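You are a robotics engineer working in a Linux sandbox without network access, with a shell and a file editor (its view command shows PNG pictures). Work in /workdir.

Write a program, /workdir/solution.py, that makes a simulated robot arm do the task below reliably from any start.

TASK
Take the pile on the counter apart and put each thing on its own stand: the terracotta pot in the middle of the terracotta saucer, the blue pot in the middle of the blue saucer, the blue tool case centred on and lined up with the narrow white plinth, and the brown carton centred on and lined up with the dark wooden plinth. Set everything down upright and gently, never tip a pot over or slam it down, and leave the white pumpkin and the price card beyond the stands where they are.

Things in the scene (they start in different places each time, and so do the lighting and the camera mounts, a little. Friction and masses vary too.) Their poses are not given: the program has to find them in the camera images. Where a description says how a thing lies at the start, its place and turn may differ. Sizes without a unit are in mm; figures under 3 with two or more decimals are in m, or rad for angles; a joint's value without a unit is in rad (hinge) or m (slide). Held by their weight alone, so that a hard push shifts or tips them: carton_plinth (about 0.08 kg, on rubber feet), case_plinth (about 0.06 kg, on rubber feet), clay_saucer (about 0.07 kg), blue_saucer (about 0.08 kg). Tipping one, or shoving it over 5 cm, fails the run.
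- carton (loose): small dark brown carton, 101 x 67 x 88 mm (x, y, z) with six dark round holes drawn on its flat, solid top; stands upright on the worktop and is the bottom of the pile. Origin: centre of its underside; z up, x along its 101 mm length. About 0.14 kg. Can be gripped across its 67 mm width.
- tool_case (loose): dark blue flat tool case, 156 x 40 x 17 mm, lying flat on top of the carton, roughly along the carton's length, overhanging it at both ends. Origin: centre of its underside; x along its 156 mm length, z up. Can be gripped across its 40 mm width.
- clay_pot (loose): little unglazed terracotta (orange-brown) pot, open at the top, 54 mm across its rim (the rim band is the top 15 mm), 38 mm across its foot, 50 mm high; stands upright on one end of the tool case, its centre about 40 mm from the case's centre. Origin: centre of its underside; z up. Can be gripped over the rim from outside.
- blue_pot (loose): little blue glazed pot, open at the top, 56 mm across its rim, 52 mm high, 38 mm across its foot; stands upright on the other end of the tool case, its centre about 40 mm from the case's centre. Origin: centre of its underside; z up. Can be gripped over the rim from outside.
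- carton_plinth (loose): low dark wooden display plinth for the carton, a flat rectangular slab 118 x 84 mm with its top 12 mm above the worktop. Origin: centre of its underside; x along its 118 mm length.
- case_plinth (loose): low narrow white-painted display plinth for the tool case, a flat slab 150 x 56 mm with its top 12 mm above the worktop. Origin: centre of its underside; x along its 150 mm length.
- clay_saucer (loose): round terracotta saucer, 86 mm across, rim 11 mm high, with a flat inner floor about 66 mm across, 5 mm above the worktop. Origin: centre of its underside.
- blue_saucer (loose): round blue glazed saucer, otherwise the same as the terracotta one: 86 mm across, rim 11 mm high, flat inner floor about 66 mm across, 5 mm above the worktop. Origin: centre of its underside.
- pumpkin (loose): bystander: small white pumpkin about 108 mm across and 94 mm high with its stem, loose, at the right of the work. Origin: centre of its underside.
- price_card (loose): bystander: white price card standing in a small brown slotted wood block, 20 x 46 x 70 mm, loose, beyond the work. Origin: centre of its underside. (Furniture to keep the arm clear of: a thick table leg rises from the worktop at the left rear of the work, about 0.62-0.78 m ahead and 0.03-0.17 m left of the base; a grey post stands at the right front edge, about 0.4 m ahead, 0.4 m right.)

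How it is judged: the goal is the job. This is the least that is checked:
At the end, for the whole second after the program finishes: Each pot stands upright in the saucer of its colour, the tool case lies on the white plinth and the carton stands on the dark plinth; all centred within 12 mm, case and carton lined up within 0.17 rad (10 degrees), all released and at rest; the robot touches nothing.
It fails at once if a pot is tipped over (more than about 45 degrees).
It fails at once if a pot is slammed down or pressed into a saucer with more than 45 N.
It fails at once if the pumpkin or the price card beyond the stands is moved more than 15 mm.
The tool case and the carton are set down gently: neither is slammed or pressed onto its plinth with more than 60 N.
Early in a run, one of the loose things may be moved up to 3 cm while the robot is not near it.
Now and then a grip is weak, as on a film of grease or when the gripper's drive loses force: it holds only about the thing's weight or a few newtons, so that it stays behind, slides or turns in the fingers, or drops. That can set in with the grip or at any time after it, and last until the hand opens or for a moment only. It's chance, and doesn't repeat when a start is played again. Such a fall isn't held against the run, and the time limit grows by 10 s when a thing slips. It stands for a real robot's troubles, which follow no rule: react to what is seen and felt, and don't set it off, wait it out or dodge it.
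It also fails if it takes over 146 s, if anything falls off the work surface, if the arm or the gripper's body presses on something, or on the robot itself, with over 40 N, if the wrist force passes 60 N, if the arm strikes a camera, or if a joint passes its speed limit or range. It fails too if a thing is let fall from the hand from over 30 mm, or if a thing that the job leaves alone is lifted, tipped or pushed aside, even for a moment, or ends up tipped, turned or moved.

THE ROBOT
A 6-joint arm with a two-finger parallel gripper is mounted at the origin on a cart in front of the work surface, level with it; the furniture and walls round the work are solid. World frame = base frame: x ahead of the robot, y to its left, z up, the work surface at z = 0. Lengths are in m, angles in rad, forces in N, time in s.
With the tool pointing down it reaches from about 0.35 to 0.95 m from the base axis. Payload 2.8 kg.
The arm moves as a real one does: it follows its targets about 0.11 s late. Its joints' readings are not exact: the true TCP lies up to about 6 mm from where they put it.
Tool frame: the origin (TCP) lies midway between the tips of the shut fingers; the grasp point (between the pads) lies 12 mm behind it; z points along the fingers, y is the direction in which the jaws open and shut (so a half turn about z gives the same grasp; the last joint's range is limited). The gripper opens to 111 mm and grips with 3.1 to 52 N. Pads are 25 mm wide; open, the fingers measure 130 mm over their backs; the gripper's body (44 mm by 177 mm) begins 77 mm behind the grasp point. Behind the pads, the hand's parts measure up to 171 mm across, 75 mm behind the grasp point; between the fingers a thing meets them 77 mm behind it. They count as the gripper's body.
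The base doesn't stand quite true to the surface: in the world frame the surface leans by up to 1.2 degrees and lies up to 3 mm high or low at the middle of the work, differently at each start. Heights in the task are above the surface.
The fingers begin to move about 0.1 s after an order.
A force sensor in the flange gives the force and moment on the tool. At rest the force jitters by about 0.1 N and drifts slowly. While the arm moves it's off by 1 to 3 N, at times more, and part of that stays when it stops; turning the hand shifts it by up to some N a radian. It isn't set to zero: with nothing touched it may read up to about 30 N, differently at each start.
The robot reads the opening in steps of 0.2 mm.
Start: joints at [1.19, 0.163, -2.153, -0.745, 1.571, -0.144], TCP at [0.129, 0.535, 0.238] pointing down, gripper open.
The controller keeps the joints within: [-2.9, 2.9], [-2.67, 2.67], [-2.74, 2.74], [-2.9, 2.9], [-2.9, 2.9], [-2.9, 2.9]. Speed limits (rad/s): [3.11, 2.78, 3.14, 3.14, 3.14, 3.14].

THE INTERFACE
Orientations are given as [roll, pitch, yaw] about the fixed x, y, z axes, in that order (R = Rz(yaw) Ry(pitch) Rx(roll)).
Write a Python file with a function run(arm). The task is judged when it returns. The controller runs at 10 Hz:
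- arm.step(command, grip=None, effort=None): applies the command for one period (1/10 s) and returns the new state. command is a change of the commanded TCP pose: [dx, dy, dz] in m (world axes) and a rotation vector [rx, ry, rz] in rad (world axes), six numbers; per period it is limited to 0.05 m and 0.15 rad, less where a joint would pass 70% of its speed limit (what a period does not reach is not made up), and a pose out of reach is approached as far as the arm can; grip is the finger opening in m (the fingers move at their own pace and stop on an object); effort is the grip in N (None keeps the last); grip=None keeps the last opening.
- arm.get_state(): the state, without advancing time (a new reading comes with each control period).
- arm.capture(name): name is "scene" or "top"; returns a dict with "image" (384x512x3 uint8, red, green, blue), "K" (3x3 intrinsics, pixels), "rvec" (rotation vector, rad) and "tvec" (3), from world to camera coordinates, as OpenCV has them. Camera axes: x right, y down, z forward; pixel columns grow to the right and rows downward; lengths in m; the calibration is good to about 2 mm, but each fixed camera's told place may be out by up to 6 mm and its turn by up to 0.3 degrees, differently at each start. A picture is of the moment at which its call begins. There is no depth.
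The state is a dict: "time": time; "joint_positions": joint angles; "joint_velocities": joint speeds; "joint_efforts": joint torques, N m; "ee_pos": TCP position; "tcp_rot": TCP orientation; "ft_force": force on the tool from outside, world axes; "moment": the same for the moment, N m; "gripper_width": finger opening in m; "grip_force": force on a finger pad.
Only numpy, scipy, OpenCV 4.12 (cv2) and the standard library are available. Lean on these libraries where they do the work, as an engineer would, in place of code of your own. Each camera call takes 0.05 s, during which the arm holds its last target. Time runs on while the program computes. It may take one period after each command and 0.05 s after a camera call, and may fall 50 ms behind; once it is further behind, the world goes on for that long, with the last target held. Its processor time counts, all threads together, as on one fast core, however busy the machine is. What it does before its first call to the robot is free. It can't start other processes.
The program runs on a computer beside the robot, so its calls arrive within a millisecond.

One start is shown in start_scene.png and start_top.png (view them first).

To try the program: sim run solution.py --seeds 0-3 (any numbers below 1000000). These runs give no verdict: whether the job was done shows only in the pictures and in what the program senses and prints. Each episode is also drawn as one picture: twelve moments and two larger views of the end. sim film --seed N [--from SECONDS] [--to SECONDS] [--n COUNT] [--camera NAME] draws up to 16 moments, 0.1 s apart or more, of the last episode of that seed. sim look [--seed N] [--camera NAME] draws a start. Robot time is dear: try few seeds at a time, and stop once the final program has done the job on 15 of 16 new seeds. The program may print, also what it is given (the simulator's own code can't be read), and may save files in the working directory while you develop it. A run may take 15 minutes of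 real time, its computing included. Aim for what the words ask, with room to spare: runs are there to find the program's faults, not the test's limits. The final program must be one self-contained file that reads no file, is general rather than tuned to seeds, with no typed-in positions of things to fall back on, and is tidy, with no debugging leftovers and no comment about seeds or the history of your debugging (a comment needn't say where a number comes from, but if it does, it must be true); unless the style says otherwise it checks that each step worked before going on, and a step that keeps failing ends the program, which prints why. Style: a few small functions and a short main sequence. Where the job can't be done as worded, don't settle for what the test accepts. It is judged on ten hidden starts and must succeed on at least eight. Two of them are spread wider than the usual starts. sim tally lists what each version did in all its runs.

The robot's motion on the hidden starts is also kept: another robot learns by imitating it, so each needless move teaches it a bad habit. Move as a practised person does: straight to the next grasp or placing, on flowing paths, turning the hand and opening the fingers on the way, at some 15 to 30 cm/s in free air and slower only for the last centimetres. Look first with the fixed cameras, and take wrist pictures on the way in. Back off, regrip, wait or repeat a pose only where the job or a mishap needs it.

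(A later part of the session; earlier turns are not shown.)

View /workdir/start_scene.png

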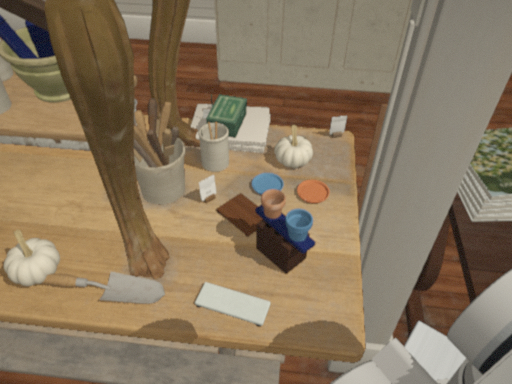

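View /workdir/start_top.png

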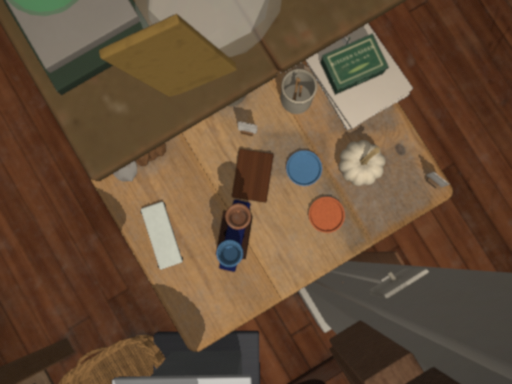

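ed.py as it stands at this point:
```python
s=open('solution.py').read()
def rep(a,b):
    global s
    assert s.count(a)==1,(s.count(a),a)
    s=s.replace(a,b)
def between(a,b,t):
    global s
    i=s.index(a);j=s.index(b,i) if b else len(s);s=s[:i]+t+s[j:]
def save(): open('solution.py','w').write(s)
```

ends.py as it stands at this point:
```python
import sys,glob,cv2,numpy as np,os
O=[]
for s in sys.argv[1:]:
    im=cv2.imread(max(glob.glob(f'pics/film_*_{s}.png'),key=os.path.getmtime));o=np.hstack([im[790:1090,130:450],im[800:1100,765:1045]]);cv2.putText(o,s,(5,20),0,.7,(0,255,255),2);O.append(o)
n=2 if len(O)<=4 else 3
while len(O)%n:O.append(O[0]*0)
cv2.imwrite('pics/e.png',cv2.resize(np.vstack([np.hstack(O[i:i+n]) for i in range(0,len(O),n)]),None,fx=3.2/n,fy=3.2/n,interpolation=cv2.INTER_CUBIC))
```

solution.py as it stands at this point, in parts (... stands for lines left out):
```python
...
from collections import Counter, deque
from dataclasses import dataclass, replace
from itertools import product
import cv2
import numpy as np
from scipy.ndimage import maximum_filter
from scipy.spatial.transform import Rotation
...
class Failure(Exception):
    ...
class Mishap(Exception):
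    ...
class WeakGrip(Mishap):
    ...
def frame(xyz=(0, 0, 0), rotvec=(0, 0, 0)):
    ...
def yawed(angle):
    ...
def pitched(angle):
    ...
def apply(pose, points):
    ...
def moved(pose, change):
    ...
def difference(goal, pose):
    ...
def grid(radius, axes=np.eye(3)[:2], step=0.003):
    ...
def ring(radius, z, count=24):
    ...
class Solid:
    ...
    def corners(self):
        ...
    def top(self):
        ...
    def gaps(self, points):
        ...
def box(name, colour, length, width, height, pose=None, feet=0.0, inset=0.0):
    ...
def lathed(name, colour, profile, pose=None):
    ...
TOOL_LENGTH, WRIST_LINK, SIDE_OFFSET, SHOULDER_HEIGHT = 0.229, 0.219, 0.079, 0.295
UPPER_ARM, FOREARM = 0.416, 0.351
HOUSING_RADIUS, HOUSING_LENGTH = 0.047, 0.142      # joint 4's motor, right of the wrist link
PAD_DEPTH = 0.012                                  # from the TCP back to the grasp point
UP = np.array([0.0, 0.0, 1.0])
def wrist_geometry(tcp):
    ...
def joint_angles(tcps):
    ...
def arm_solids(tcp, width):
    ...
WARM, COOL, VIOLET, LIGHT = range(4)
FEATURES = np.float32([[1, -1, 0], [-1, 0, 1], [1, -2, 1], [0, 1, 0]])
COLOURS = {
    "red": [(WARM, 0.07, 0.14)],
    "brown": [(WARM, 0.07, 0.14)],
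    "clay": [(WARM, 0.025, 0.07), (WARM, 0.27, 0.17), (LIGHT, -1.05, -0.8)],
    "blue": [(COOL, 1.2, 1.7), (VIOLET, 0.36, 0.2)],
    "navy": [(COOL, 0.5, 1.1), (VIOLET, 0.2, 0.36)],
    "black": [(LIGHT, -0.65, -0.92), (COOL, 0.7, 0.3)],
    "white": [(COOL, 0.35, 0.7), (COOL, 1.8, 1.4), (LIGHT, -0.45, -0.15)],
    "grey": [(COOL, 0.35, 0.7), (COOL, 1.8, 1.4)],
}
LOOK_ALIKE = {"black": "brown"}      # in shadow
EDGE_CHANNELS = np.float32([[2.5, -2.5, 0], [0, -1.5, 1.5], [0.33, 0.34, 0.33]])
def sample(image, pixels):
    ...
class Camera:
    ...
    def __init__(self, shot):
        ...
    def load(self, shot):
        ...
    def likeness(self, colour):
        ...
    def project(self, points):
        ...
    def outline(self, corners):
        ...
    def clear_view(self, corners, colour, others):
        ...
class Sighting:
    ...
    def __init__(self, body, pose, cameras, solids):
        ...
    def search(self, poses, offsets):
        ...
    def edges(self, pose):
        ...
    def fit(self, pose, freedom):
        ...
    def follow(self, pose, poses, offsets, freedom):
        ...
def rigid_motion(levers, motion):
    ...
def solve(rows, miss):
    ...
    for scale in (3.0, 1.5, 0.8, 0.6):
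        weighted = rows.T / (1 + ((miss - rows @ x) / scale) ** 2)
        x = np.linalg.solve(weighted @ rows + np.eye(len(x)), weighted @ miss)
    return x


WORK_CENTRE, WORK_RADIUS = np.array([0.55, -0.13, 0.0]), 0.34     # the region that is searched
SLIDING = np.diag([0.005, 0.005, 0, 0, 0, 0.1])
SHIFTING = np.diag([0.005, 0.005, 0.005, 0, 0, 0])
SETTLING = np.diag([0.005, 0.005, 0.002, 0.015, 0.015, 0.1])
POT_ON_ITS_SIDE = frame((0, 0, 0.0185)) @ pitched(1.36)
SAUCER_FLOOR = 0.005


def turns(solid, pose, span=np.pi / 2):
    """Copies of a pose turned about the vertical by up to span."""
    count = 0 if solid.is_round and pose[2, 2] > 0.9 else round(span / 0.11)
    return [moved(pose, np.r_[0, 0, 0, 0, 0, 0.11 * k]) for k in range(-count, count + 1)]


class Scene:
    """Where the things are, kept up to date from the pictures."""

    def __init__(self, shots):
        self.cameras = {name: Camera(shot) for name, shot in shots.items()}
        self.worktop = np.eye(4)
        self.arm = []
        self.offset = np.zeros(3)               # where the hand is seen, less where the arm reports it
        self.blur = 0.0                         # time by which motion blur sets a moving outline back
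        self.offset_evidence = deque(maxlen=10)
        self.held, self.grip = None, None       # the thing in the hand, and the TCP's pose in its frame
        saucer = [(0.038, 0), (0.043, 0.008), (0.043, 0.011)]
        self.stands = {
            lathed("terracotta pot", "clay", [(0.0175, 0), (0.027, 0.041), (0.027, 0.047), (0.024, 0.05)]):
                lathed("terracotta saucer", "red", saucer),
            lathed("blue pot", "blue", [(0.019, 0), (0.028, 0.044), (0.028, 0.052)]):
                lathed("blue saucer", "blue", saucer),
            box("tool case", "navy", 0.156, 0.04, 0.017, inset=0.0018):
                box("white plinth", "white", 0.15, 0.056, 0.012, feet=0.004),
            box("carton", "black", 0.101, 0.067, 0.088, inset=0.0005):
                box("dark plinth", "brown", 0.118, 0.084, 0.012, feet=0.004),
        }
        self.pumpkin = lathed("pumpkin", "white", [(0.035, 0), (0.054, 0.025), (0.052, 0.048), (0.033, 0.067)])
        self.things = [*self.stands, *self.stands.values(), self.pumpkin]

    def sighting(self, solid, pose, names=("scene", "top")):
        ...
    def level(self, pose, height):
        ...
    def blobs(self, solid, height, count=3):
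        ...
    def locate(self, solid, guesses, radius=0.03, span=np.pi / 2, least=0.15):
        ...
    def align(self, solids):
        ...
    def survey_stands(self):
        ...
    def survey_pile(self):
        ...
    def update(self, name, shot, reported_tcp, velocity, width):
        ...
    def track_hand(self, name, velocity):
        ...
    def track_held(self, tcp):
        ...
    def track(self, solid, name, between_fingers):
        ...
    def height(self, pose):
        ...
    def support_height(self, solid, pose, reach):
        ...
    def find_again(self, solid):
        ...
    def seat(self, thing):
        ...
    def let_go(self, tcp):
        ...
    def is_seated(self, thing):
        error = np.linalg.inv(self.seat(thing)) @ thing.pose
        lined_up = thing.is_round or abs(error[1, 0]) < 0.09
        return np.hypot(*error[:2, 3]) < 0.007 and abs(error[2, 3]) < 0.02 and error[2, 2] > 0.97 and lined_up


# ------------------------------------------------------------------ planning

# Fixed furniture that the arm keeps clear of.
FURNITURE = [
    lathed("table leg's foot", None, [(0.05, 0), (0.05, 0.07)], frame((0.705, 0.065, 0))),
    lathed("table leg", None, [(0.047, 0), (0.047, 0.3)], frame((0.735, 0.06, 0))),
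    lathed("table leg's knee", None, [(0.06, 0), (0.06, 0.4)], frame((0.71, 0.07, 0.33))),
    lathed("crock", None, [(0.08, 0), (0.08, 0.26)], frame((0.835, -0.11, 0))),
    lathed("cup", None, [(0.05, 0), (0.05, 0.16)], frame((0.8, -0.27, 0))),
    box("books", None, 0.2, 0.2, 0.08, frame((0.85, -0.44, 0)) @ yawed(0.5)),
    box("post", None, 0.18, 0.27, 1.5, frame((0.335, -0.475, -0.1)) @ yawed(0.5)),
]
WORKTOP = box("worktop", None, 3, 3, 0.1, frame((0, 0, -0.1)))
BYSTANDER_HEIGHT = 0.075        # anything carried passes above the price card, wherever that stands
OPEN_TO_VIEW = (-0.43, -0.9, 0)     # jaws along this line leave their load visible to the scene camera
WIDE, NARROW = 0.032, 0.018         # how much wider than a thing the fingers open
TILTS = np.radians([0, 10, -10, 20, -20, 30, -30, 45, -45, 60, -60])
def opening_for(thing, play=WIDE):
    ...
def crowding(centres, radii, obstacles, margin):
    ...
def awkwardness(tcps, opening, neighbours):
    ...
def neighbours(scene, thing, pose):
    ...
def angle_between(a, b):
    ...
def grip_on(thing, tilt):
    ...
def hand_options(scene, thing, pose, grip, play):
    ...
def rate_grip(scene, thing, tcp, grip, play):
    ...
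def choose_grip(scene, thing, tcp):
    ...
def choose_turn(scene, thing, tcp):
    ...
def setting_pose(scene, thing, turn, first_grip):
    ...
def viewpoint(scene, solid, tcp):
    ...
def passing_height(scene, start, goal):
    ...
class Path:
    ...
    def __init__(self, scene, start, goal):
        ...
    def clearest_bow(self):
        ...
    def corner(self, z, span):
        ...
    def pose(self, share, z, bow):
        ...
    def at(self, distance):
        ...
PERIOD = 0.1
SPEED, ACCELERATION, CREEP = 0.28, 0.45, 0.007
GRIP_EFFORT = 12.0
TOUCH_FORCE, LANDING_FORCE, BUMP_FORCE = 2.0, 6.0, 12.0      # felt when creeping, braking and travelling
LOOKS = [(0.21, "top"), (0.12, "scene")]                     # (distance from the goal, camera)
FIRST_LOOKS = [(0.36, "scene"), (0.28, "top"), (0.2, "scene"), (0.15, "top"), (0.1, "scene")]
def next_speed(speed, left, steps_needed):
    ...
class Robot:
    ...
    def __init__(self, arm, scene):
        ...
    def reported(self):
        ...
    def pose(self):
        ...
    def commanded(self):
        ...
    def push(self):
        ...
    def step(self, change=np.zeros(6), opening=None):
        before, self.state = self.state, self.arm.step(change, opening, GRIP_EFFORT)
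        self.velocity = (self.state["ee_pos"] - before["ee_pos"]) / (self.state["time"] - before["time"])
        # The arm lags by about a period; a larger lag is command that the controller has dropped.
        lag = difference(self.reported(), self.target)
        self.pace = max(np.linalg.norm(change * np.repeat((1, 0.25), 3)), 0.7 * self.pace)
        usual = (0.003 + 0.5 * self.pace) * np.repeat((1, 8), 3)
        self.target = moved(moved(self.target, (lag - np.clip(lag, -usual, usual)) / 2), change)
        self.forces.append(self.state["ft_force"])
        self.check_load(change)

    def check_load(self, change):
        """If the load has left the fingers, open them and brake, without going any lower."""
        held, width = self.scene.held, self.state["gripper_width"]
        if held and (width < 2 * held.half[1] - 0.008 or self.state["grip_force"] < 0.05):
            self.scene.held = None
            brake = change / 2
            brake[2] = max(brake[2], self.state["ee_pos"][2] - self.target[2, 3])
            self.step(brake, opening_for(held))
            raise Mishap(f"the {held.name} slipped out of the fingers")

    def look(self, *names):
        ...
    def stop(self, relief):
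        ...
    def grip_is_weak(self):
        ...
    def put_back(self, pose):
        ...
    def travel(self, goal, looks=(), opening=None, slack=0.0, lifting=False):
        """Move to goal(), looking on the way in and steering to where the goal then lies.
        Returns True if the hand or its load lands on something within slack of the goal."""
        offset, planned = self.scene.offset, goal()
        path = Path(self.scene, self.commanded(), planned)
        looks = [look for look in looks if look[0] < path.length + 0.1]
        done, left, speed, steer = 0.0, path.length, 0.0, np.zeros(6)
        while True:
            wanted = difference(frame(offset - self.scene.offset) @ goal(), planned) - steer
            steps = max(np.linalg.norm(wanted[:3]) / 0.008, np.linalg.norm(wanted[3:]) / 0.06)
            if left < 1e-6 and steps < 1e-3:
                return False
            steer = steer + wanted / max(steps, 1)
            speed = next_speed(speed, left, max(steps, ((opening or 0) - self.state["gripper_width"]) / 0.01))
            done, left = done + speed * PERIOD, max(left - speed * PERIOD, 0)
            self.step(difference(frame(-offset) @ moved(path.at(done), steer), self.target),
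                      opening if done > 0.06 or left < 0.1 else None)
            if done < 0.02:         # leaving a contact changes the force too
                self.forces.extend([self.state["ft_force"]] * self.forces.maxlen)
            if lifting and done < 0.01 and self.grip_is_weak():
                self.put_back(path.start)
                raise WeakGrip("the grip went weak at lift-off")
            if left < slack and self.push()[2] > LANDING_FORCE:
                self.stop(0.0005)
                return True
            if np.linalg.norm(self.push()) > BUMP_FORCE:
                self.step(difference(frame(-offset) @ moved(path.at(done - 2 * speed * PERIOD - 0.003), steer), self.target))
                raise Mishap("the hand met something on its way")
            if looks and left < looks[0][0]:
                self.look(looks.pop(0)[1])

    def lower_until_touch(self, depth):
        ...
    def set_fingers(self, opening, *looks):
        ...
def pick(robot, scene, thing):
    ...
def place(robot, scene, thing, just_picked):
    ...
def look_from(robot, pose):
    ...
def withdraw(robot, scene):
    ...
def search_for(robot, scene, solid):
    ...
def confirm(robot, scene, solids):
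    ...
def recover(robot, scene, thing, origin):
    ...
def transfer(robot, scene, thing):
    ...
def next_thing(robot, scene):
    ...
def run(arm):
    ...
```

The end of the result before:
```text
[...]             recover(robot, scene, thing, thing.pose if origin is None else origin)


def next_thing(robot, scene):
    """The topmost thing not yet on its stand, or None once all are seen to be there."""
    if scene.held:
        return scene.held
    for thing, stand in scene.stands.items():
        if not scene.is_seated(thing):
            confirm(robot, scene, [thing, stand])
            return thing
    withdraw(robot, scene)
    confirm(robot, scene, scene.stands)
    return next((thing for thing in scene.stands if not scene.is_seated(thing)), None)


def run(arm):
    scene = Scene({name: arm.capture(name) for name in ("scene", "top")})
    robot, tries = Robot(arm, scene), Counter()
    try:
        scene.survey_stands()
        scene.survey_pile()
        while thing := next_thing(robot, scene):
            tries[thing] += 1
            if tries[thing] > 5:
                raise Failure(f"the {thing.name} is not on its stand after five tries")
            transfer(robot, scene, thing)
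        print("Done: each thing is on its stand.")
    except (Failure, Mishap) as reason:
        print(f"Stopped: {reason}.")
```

```bash
cd /workdir; python3 - <<'E'
from ed import *
rep('''                self.step(difference(frame(-offset) @ moved(path.at(done - 2 * speed * PERIOD - 0.003), steer), self.target))
''','''                behind = path.at(done - 2 * speed * PERIOD - 0.003)
                self.step(difference(frame(-offset) @ moved(behind, steer), self.target))
''')
rep('self.check_load(change)','self.check_load(change, before["gripper_width"])')
rep('def check_load(self, change):','def check_load(self, change, width_before):')
rep('''        if held and (width < 2 * held.half[1] - 0.008 or self.state["grip_force"] < 0.05):
''','''        moving_freely = self.state["grip_force"] < 0.05 and abs(width - width_before) > 0.002
        if held and (width < 2 * held.half[1] - 0.008 or moving_freely):
''')
rep('''SLIDING = np.diag''','''# Changes of pose (shift, turn) that a fit expects: on a flat support, without turning, and after a fall.
SLIDING = np.diag''')
rep('''# Fixed furniture that the arm keeps clear of.''','''# Keep-out volumes round the fixed furniture, estimated from the cameras' pictures.''')
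between('        saucer = [','        self.pumpkin =','''        self.stands = things_and_stands()
''')
rep('''class Scene:''','''def things_and_stands():
    """Each thing of the pile, from the top down, with its stand."""
    saucer = [(0.038, 0), (0.043, 0.008), (0.043, 0.011)]
    return {
        lathed("terracotta pot", "clay", [(0.0175, 0), (0.027, 0.041), (0.027, 0.047), (0.024, 0.05)]):
            lathed("terracotta saucer", "red", saucer),
        lathed("blue pot", "blue", [(0.019, 0), (0.028, 0.044), (0.028, 0.052)]):
            lathed("blue saucer", "blue", saucer),
        box("tool case", "navy", 0.156, 0.04, 0.017, inset=0.0018):
            box("white plinth", "white", 0.15, 0.056, 0.012, feet=0.004),
        box("carton", "black", 0.101, 0.067, 0.088, inset=0.0005):
            box("dark plinth", "brown", 0.118, 0.084, 0.012, feet=0.004),
    }


class Scene:''')
save()
E
cp solution.py v1.py; sim run solution.py --seeds 100-107 | grep -v drawn; python3 ends.py 100 101 102 103; cp pics/e.png pics/e1.png; python3 ends.py 104 105 106 107
```

View /workdir/pics/e1.png

View /workdir/pics/e.png

```text
seed 100: ran (31.25 s, 0.4 s of it while the program computed)
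  peaks (forces smoothed over 0.04 s; joint_speed as a share of its limit): {'wrist_N': 23.74, 'joint_speed': 0.41}
  printed:
    Done: each thing is on its stand.
seed 101: ran (32.48 s, 0.33 s of it while the program computed)
  peaks (forces smoothed over 0.04 s; joint_speed as a share of its limit): {'wrist_N': 14.93, 'joint_speed': 0.3}
  printed:
    Done: each thing is on its stand.
seed 102: ran (33.78 s, 0.33 s of it while the program computed)
  peaks (forces smoothed over 0.04 s; joint_speed as a share of its limit): {'wrist_N': 17.36, 'joint_speed': 0.44}
  printed:
    Done: each thing is on its stand.
seed 103: ran (30.61 s, 0.46 s of it while the program computed)
  peaks (forces smoothed over 0.04 s; joint_speed as a share of its limit): {'wrist_N': 15.22, 'joint_speed': 0.3}
  printed:
    Done: each thing is on its stand.
seed 104: ran (32.28 s, 0.33 s of it while the program computed)
  peaks (forces smoothed over 0.04 s; joint_speed as a share of its limit): {'wrist_N': 11.46, 'joint_speed': 0.33}
  printed:
    12.5 s: the grip went weak at lift-off
    Done: each thing is on its stand.
seed 105: ran (31.57 s, 0.33 s of it while the program computed)
  peaks (forces smoothed over 0.04 s; joint_speed as a share of its limit): {'wrist_N': 15.83, 'joint_speed': 0.33}
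  printed:
    Done: each thing is on its stand.
seed 106: ran (31.72 s, 0.37 s of it while the program computed)
  peaks (forces smoothed over 0.04 s; joint_speed as a share of its limit): {'wrist_N': 13.71, 'joint_speed': 0.32}
  printed:
    Done: each thing is on its stand.
seed 107: ran (32.42 s, 0.37 s of it while the program computed)
  peaks (forces smoothed over 0.04 s; joint_speed as a share of its limit): {'wrist_N': 12.75, 'joint_speed': 0.38}
  printed:
    Done: each thing is on its stand.
8 run
```

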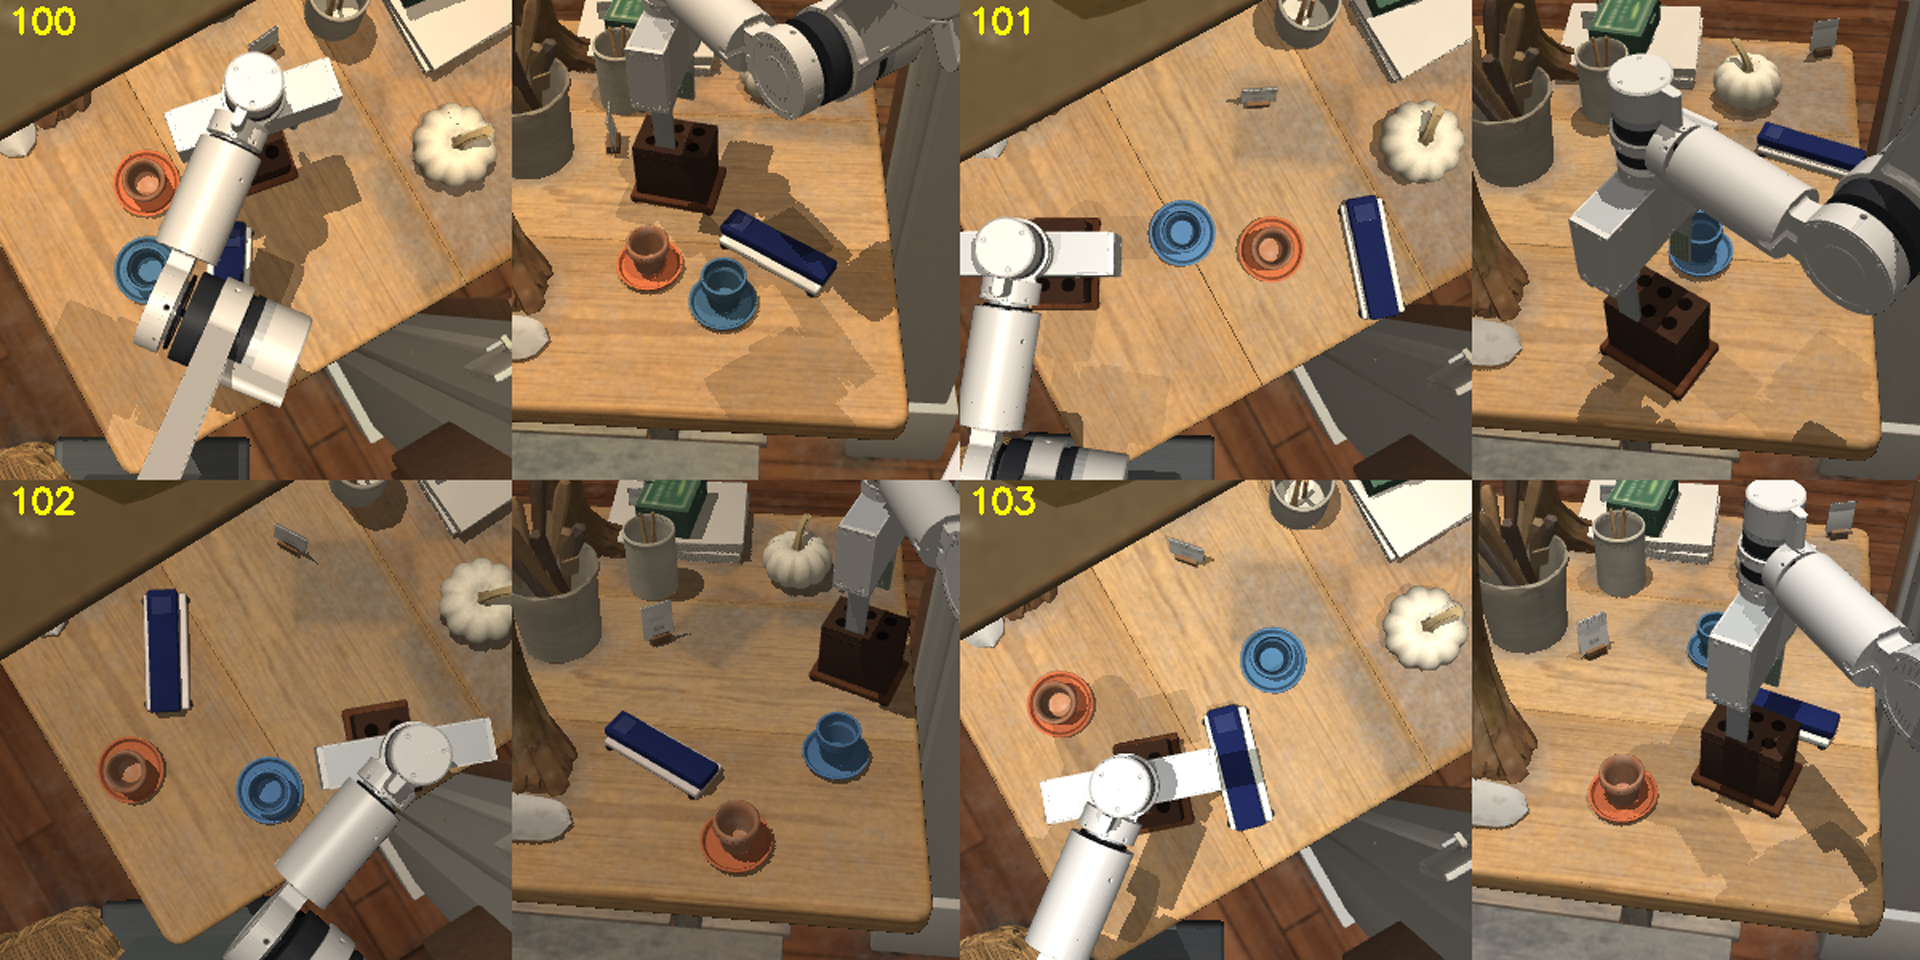

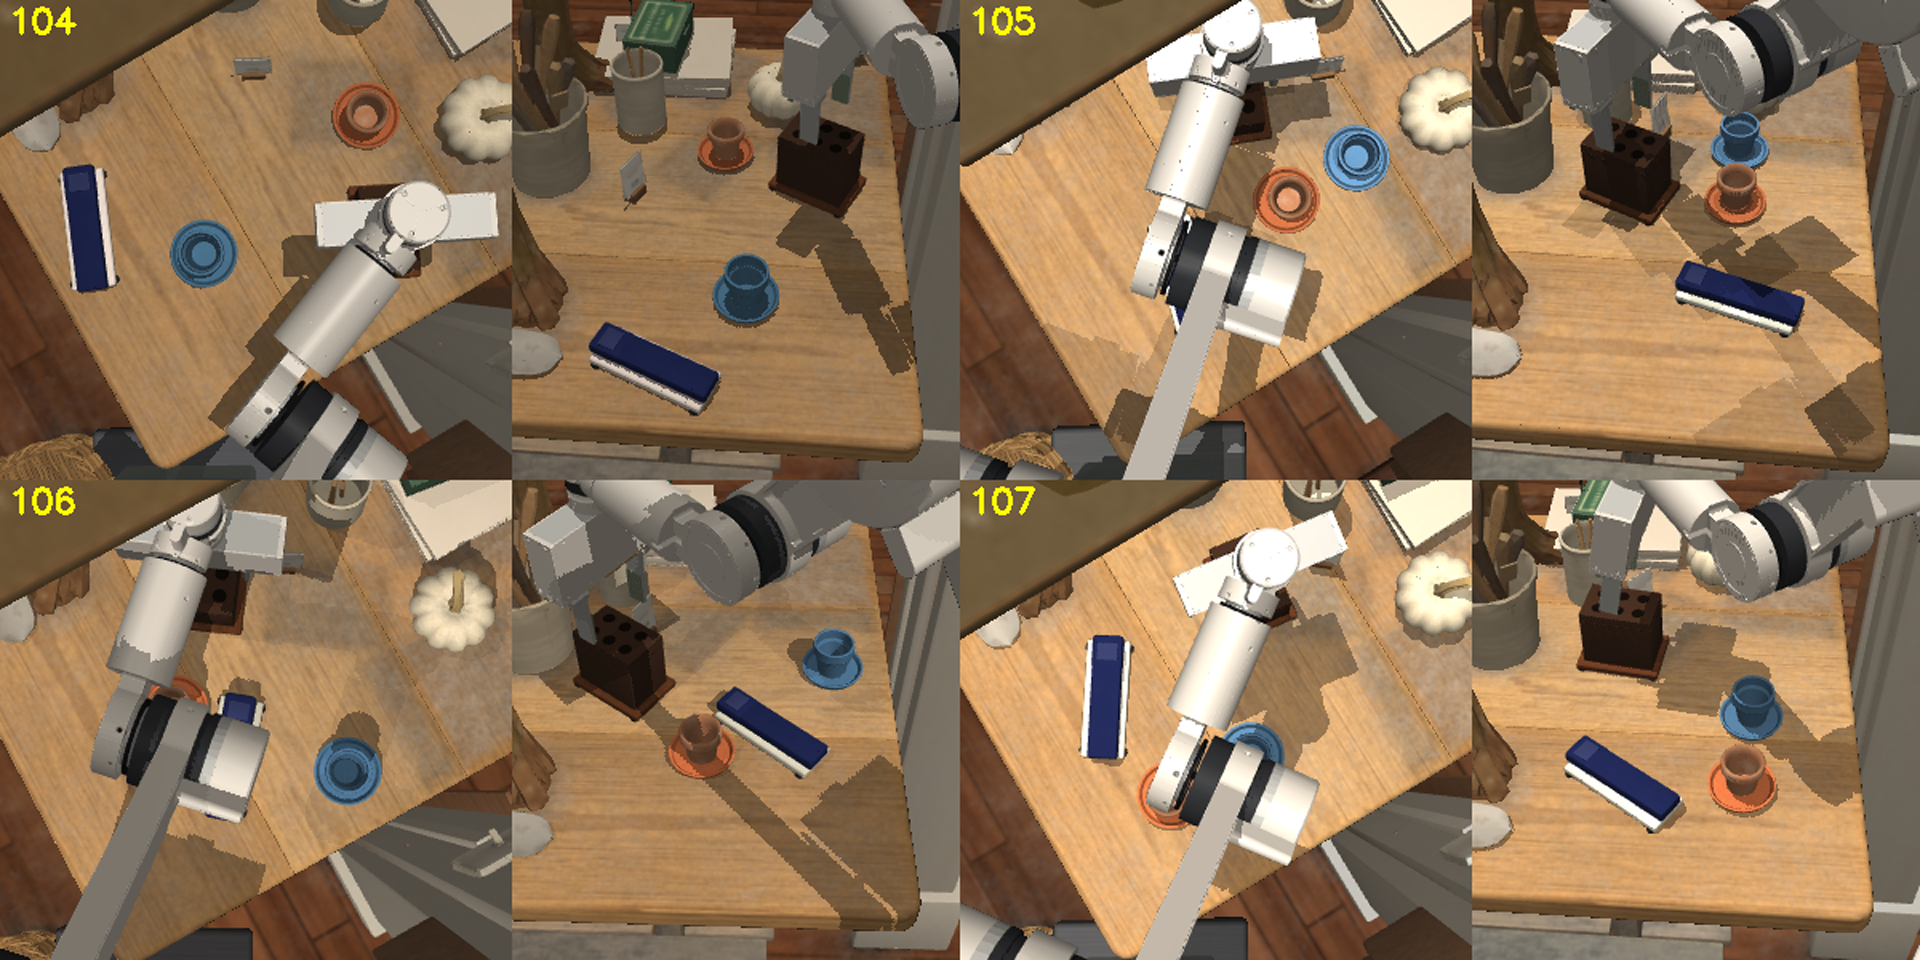

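```bash
cd /workdir; sim run solution.py --seeds 108-115 | grep -v drawn; python3 ends.py 108 109 110 111; cp pics/e.png pics/e1.png; python3 ends.py 112 113 114 115; sim tally
```

View /workdir/pics/e1.png

View /workdir/pics/e.png

```text
seed 108: ran (31.22 s, 0.38 s of it while the program computed)
  peaks (forces smoothed over 0.04 s; joint_speed as a share of its limit): {'wrist_N': 14.16, 'joint_speed': 0.4}
  printed:
    Done: each thing is on its stand.
seed 109: ran (31.6 s, 0.45 s of it while the program computed)
  peaks (forces smoothed over 0.04 s; joint_speed as a share of its limit): {'wrist_N': 14.03, 'joint_speed': 0.36}
  printed:
    Done: each thing is on its stand.
seed 110: ran (31.22 s, 0.37 s of it while the program computed)
  peaks (forces smoothed over 0.04 s; joint_speed as a share of its limit): {'wrist_N': 11.35, 'joint_speed': 0.32}
  printed:
    Done: each thing is on its stand.
seed 111: ran (30.82 s, 0.37 s of it while the program computed)
  peaks (forces smoothed over 0.04 s; joint_speed as a share of its limit): {'wrist_N': 16.88, 'joint_speed': 0.27}
  printed:
    Done: each thing is on its stand.
seed 112: ran (31.81 s, 0.36 s of it while the program computed)
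  peaks (forces smoothed over 0.04 s; joint_speed as a share of its limit): {'wrist_N': 15.65, 'joint_speed': 0.41}
  printed:
    Done: each thing is on its stand.
seed 113: ran (30.89 s, 0.34 s of it while the program computed)
  peaks (forces smoothed over 0.04 s; joint_speed as a share of its limit): {'wrist_N': 12.94, 'joint_speed': 0.26}
  printed:
    Done: each thing is on its stand.
seed 114: ran (30.74 s, 0.39 s of it while the program computed)
  peaks (forces smoothed over 0.04 s; joint_speed as a share of its limit): {'wrist_N': 11.12, 'joint_speed': 0.34}
  printed:
    Done: each thing is on its stand.
seed 115: ran (31.8 s, 0.35 s of it while the program computed)
  peaks (forces smoothed over 0.04 s; joint_speed as a share of its limit): {'wrist_N': 14.67, 'joint_speed': 0.35}
  printed:
    Done: each thing is on its stand.
8 run
versions 1-3: 17 runs
version 4, dev.py: 1 runs, on seeds 1; peak wrist force 29 N, highest fall 6 mm, largest shift of a thing to be left alone 0 mm
version 5, dev.py: 3 runs, on seeds 0-1,5; peak wrist force 29 N, highest fall 0 mm, largest shift of a thing to be left alone 0 mm
version 6, dev.py: 3 runs, on seeds 0-1,5; peak wrist force 23 N, highest fall 0 mm, largest shift of a thing to be left alone 0 mm
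version 7, dev.py: 4 runs, on seeds 0,5-6,12; peak wrist force 16 N, highest fall 0 mm, largest shift of a thing to be left alone 0 mm
version 8, dev.py: 6 runs, on seeds 3,5,9-10,14-15; peak wrist force 21 N, highest fall 1 mm, largest shift of a thing to be left alone 0 mm
version 9, dev.py: 1 runs, on seeds 15; peak wrist force 16 N, highest fall 0 mm, largest shift of a thing to be left alone 0 mm
version 10, dev.py: 2 runs, on seeds 2,4; peak wrist force 66 N, highest fall 88 mm, largest shift of a thing to be left alone 0 mm
version 11, dev.py: 2 runs, on seeds 2,7; peak wrist force 82 N, highest fall 27 mm, largest shift of a thing to be left alone 0 mm
version 12, dev.py: 2 runs, on seeds 8,13; peak wrist force 24 N, highest fall 132 mm, largest shift of a thing to be left alone 2 mm
version 13, dev.py: 2 runs, on seeds 2,7; peak wrist force 17 N, highest fall 38 mm, largest shift of a thing to be left alone 0 mm
version 14, dev.py: 1 runs, on seeds 13; peak wrist force 4 N, highest fall 148 mm, largest shift of a thing to be left alone 0 mm
version 15, solution.py as it stands: 16 runs, on seeds 100-115; peak wrist force 24 N, highest fall 0 mm, largest shift of a thing to be left alone 0 mm
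```

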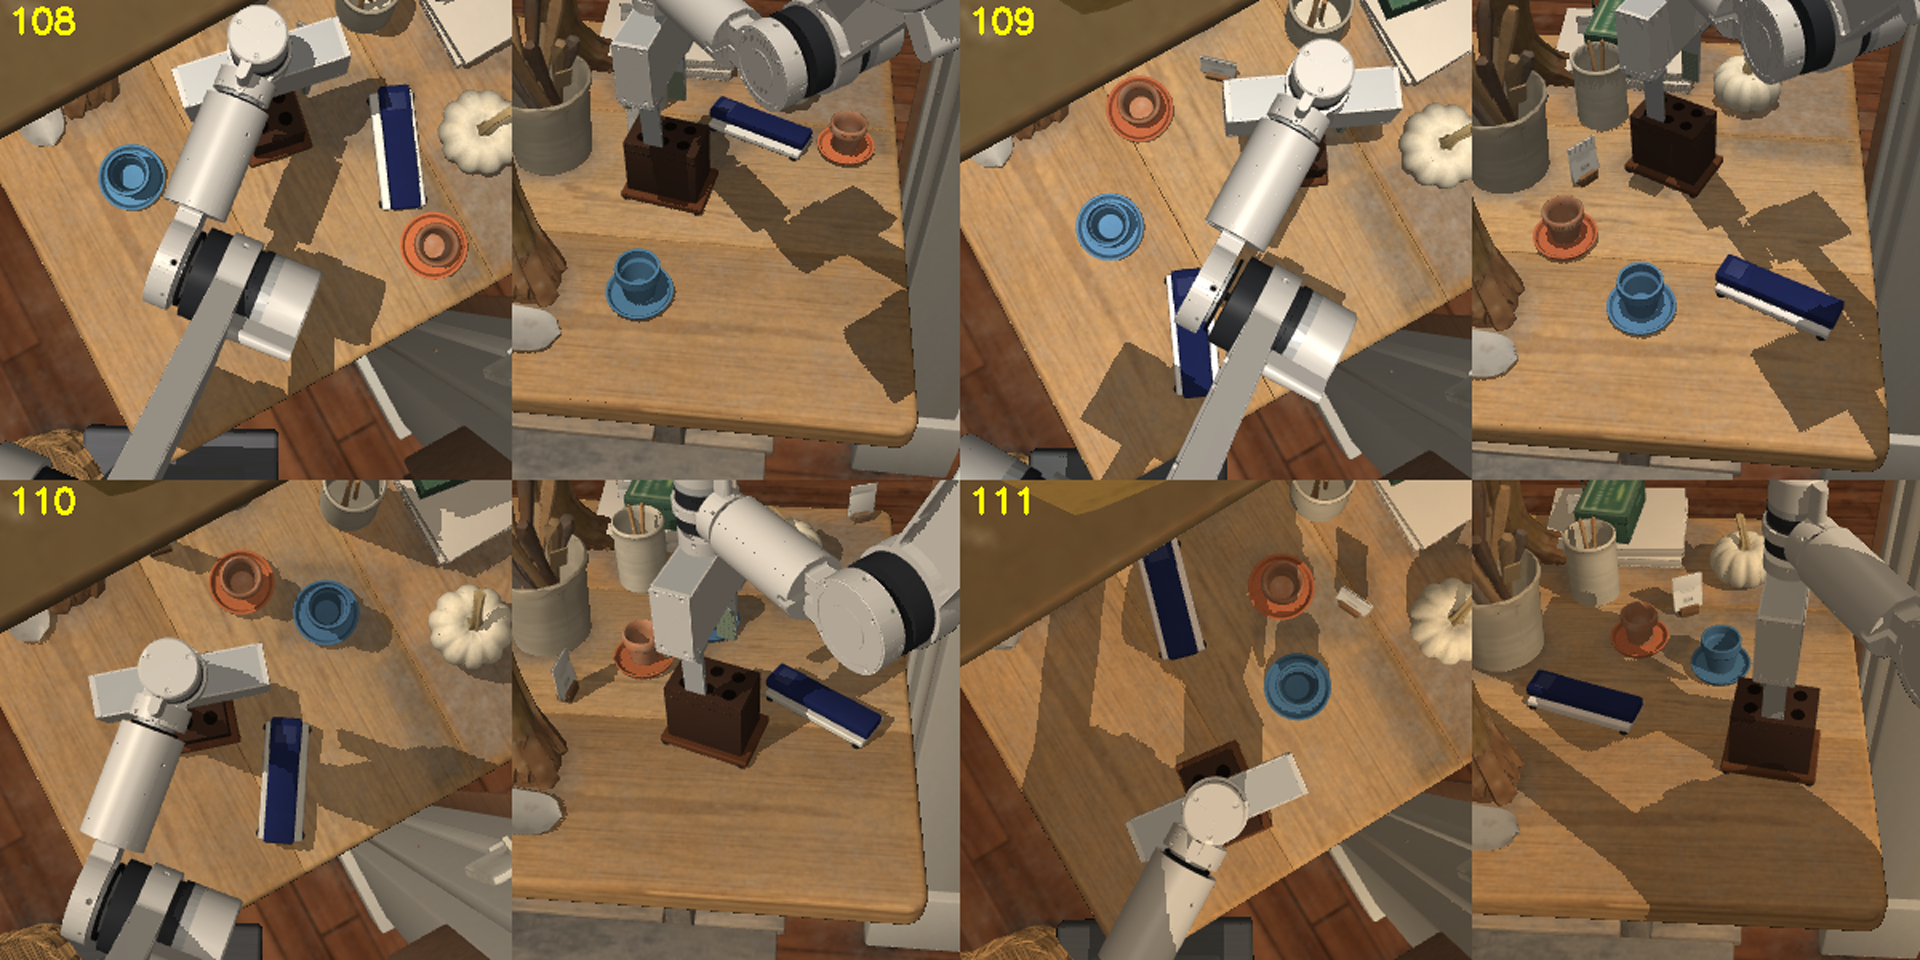

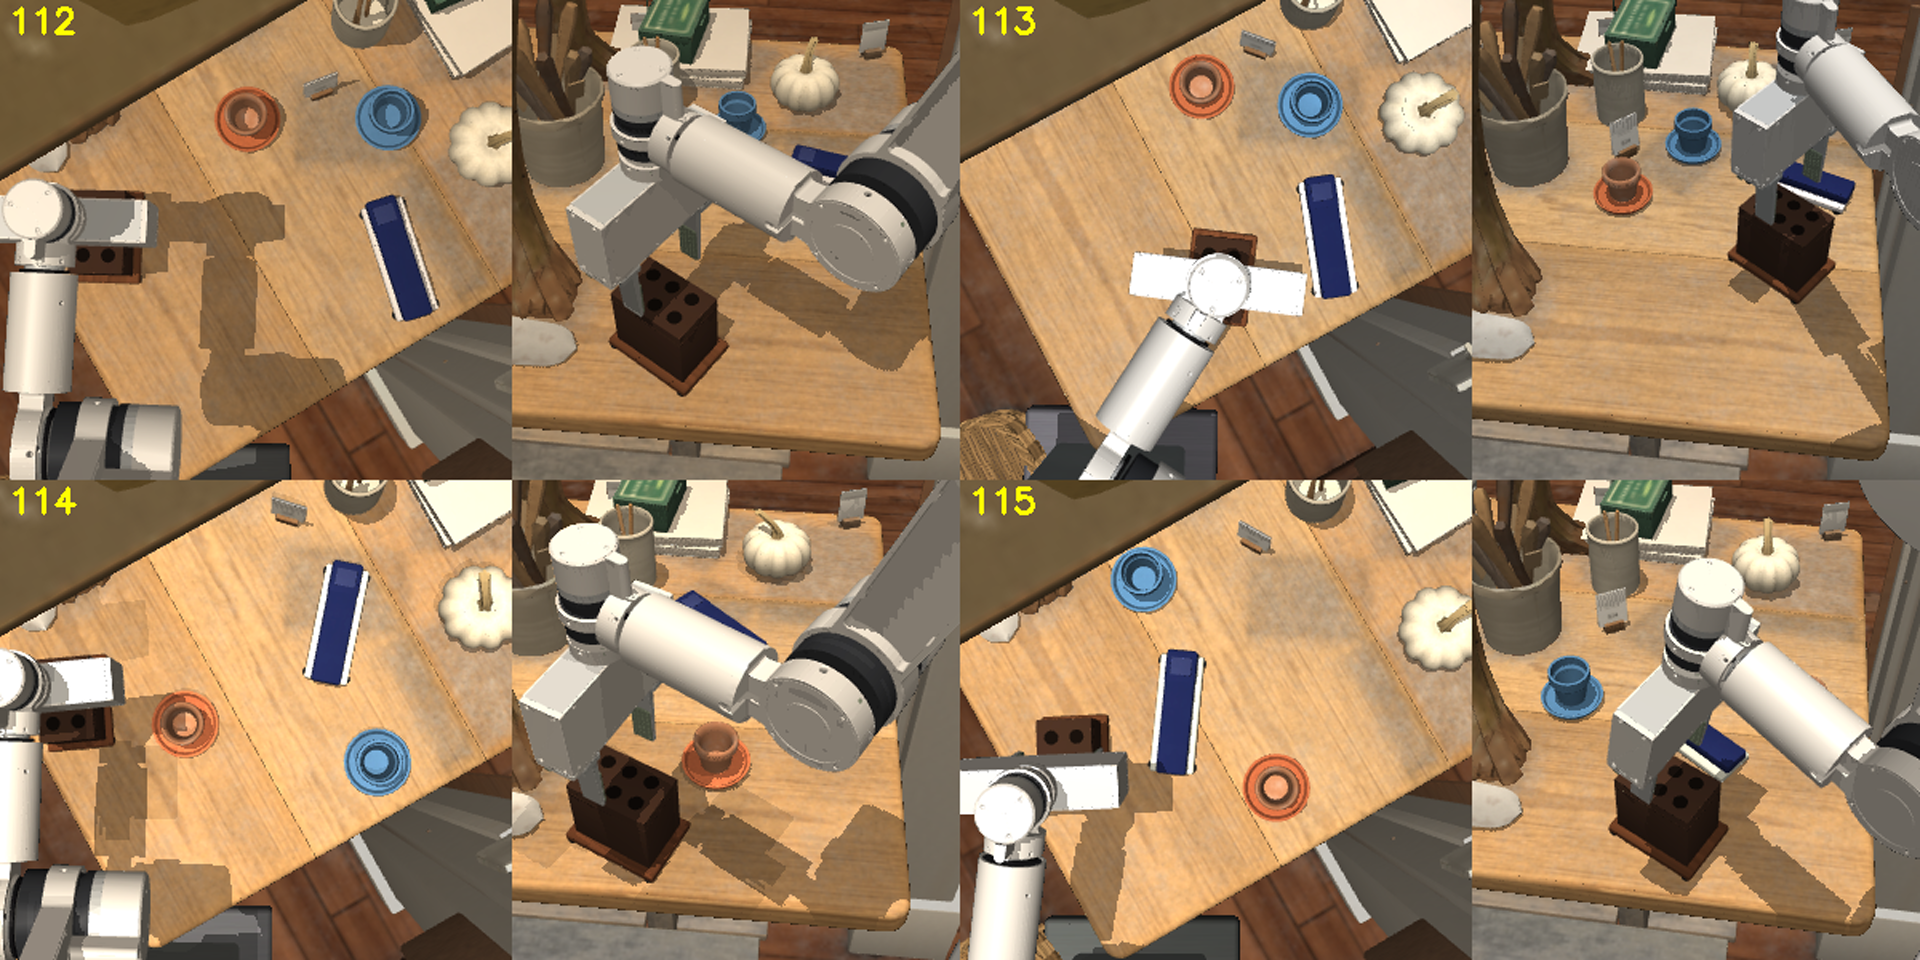

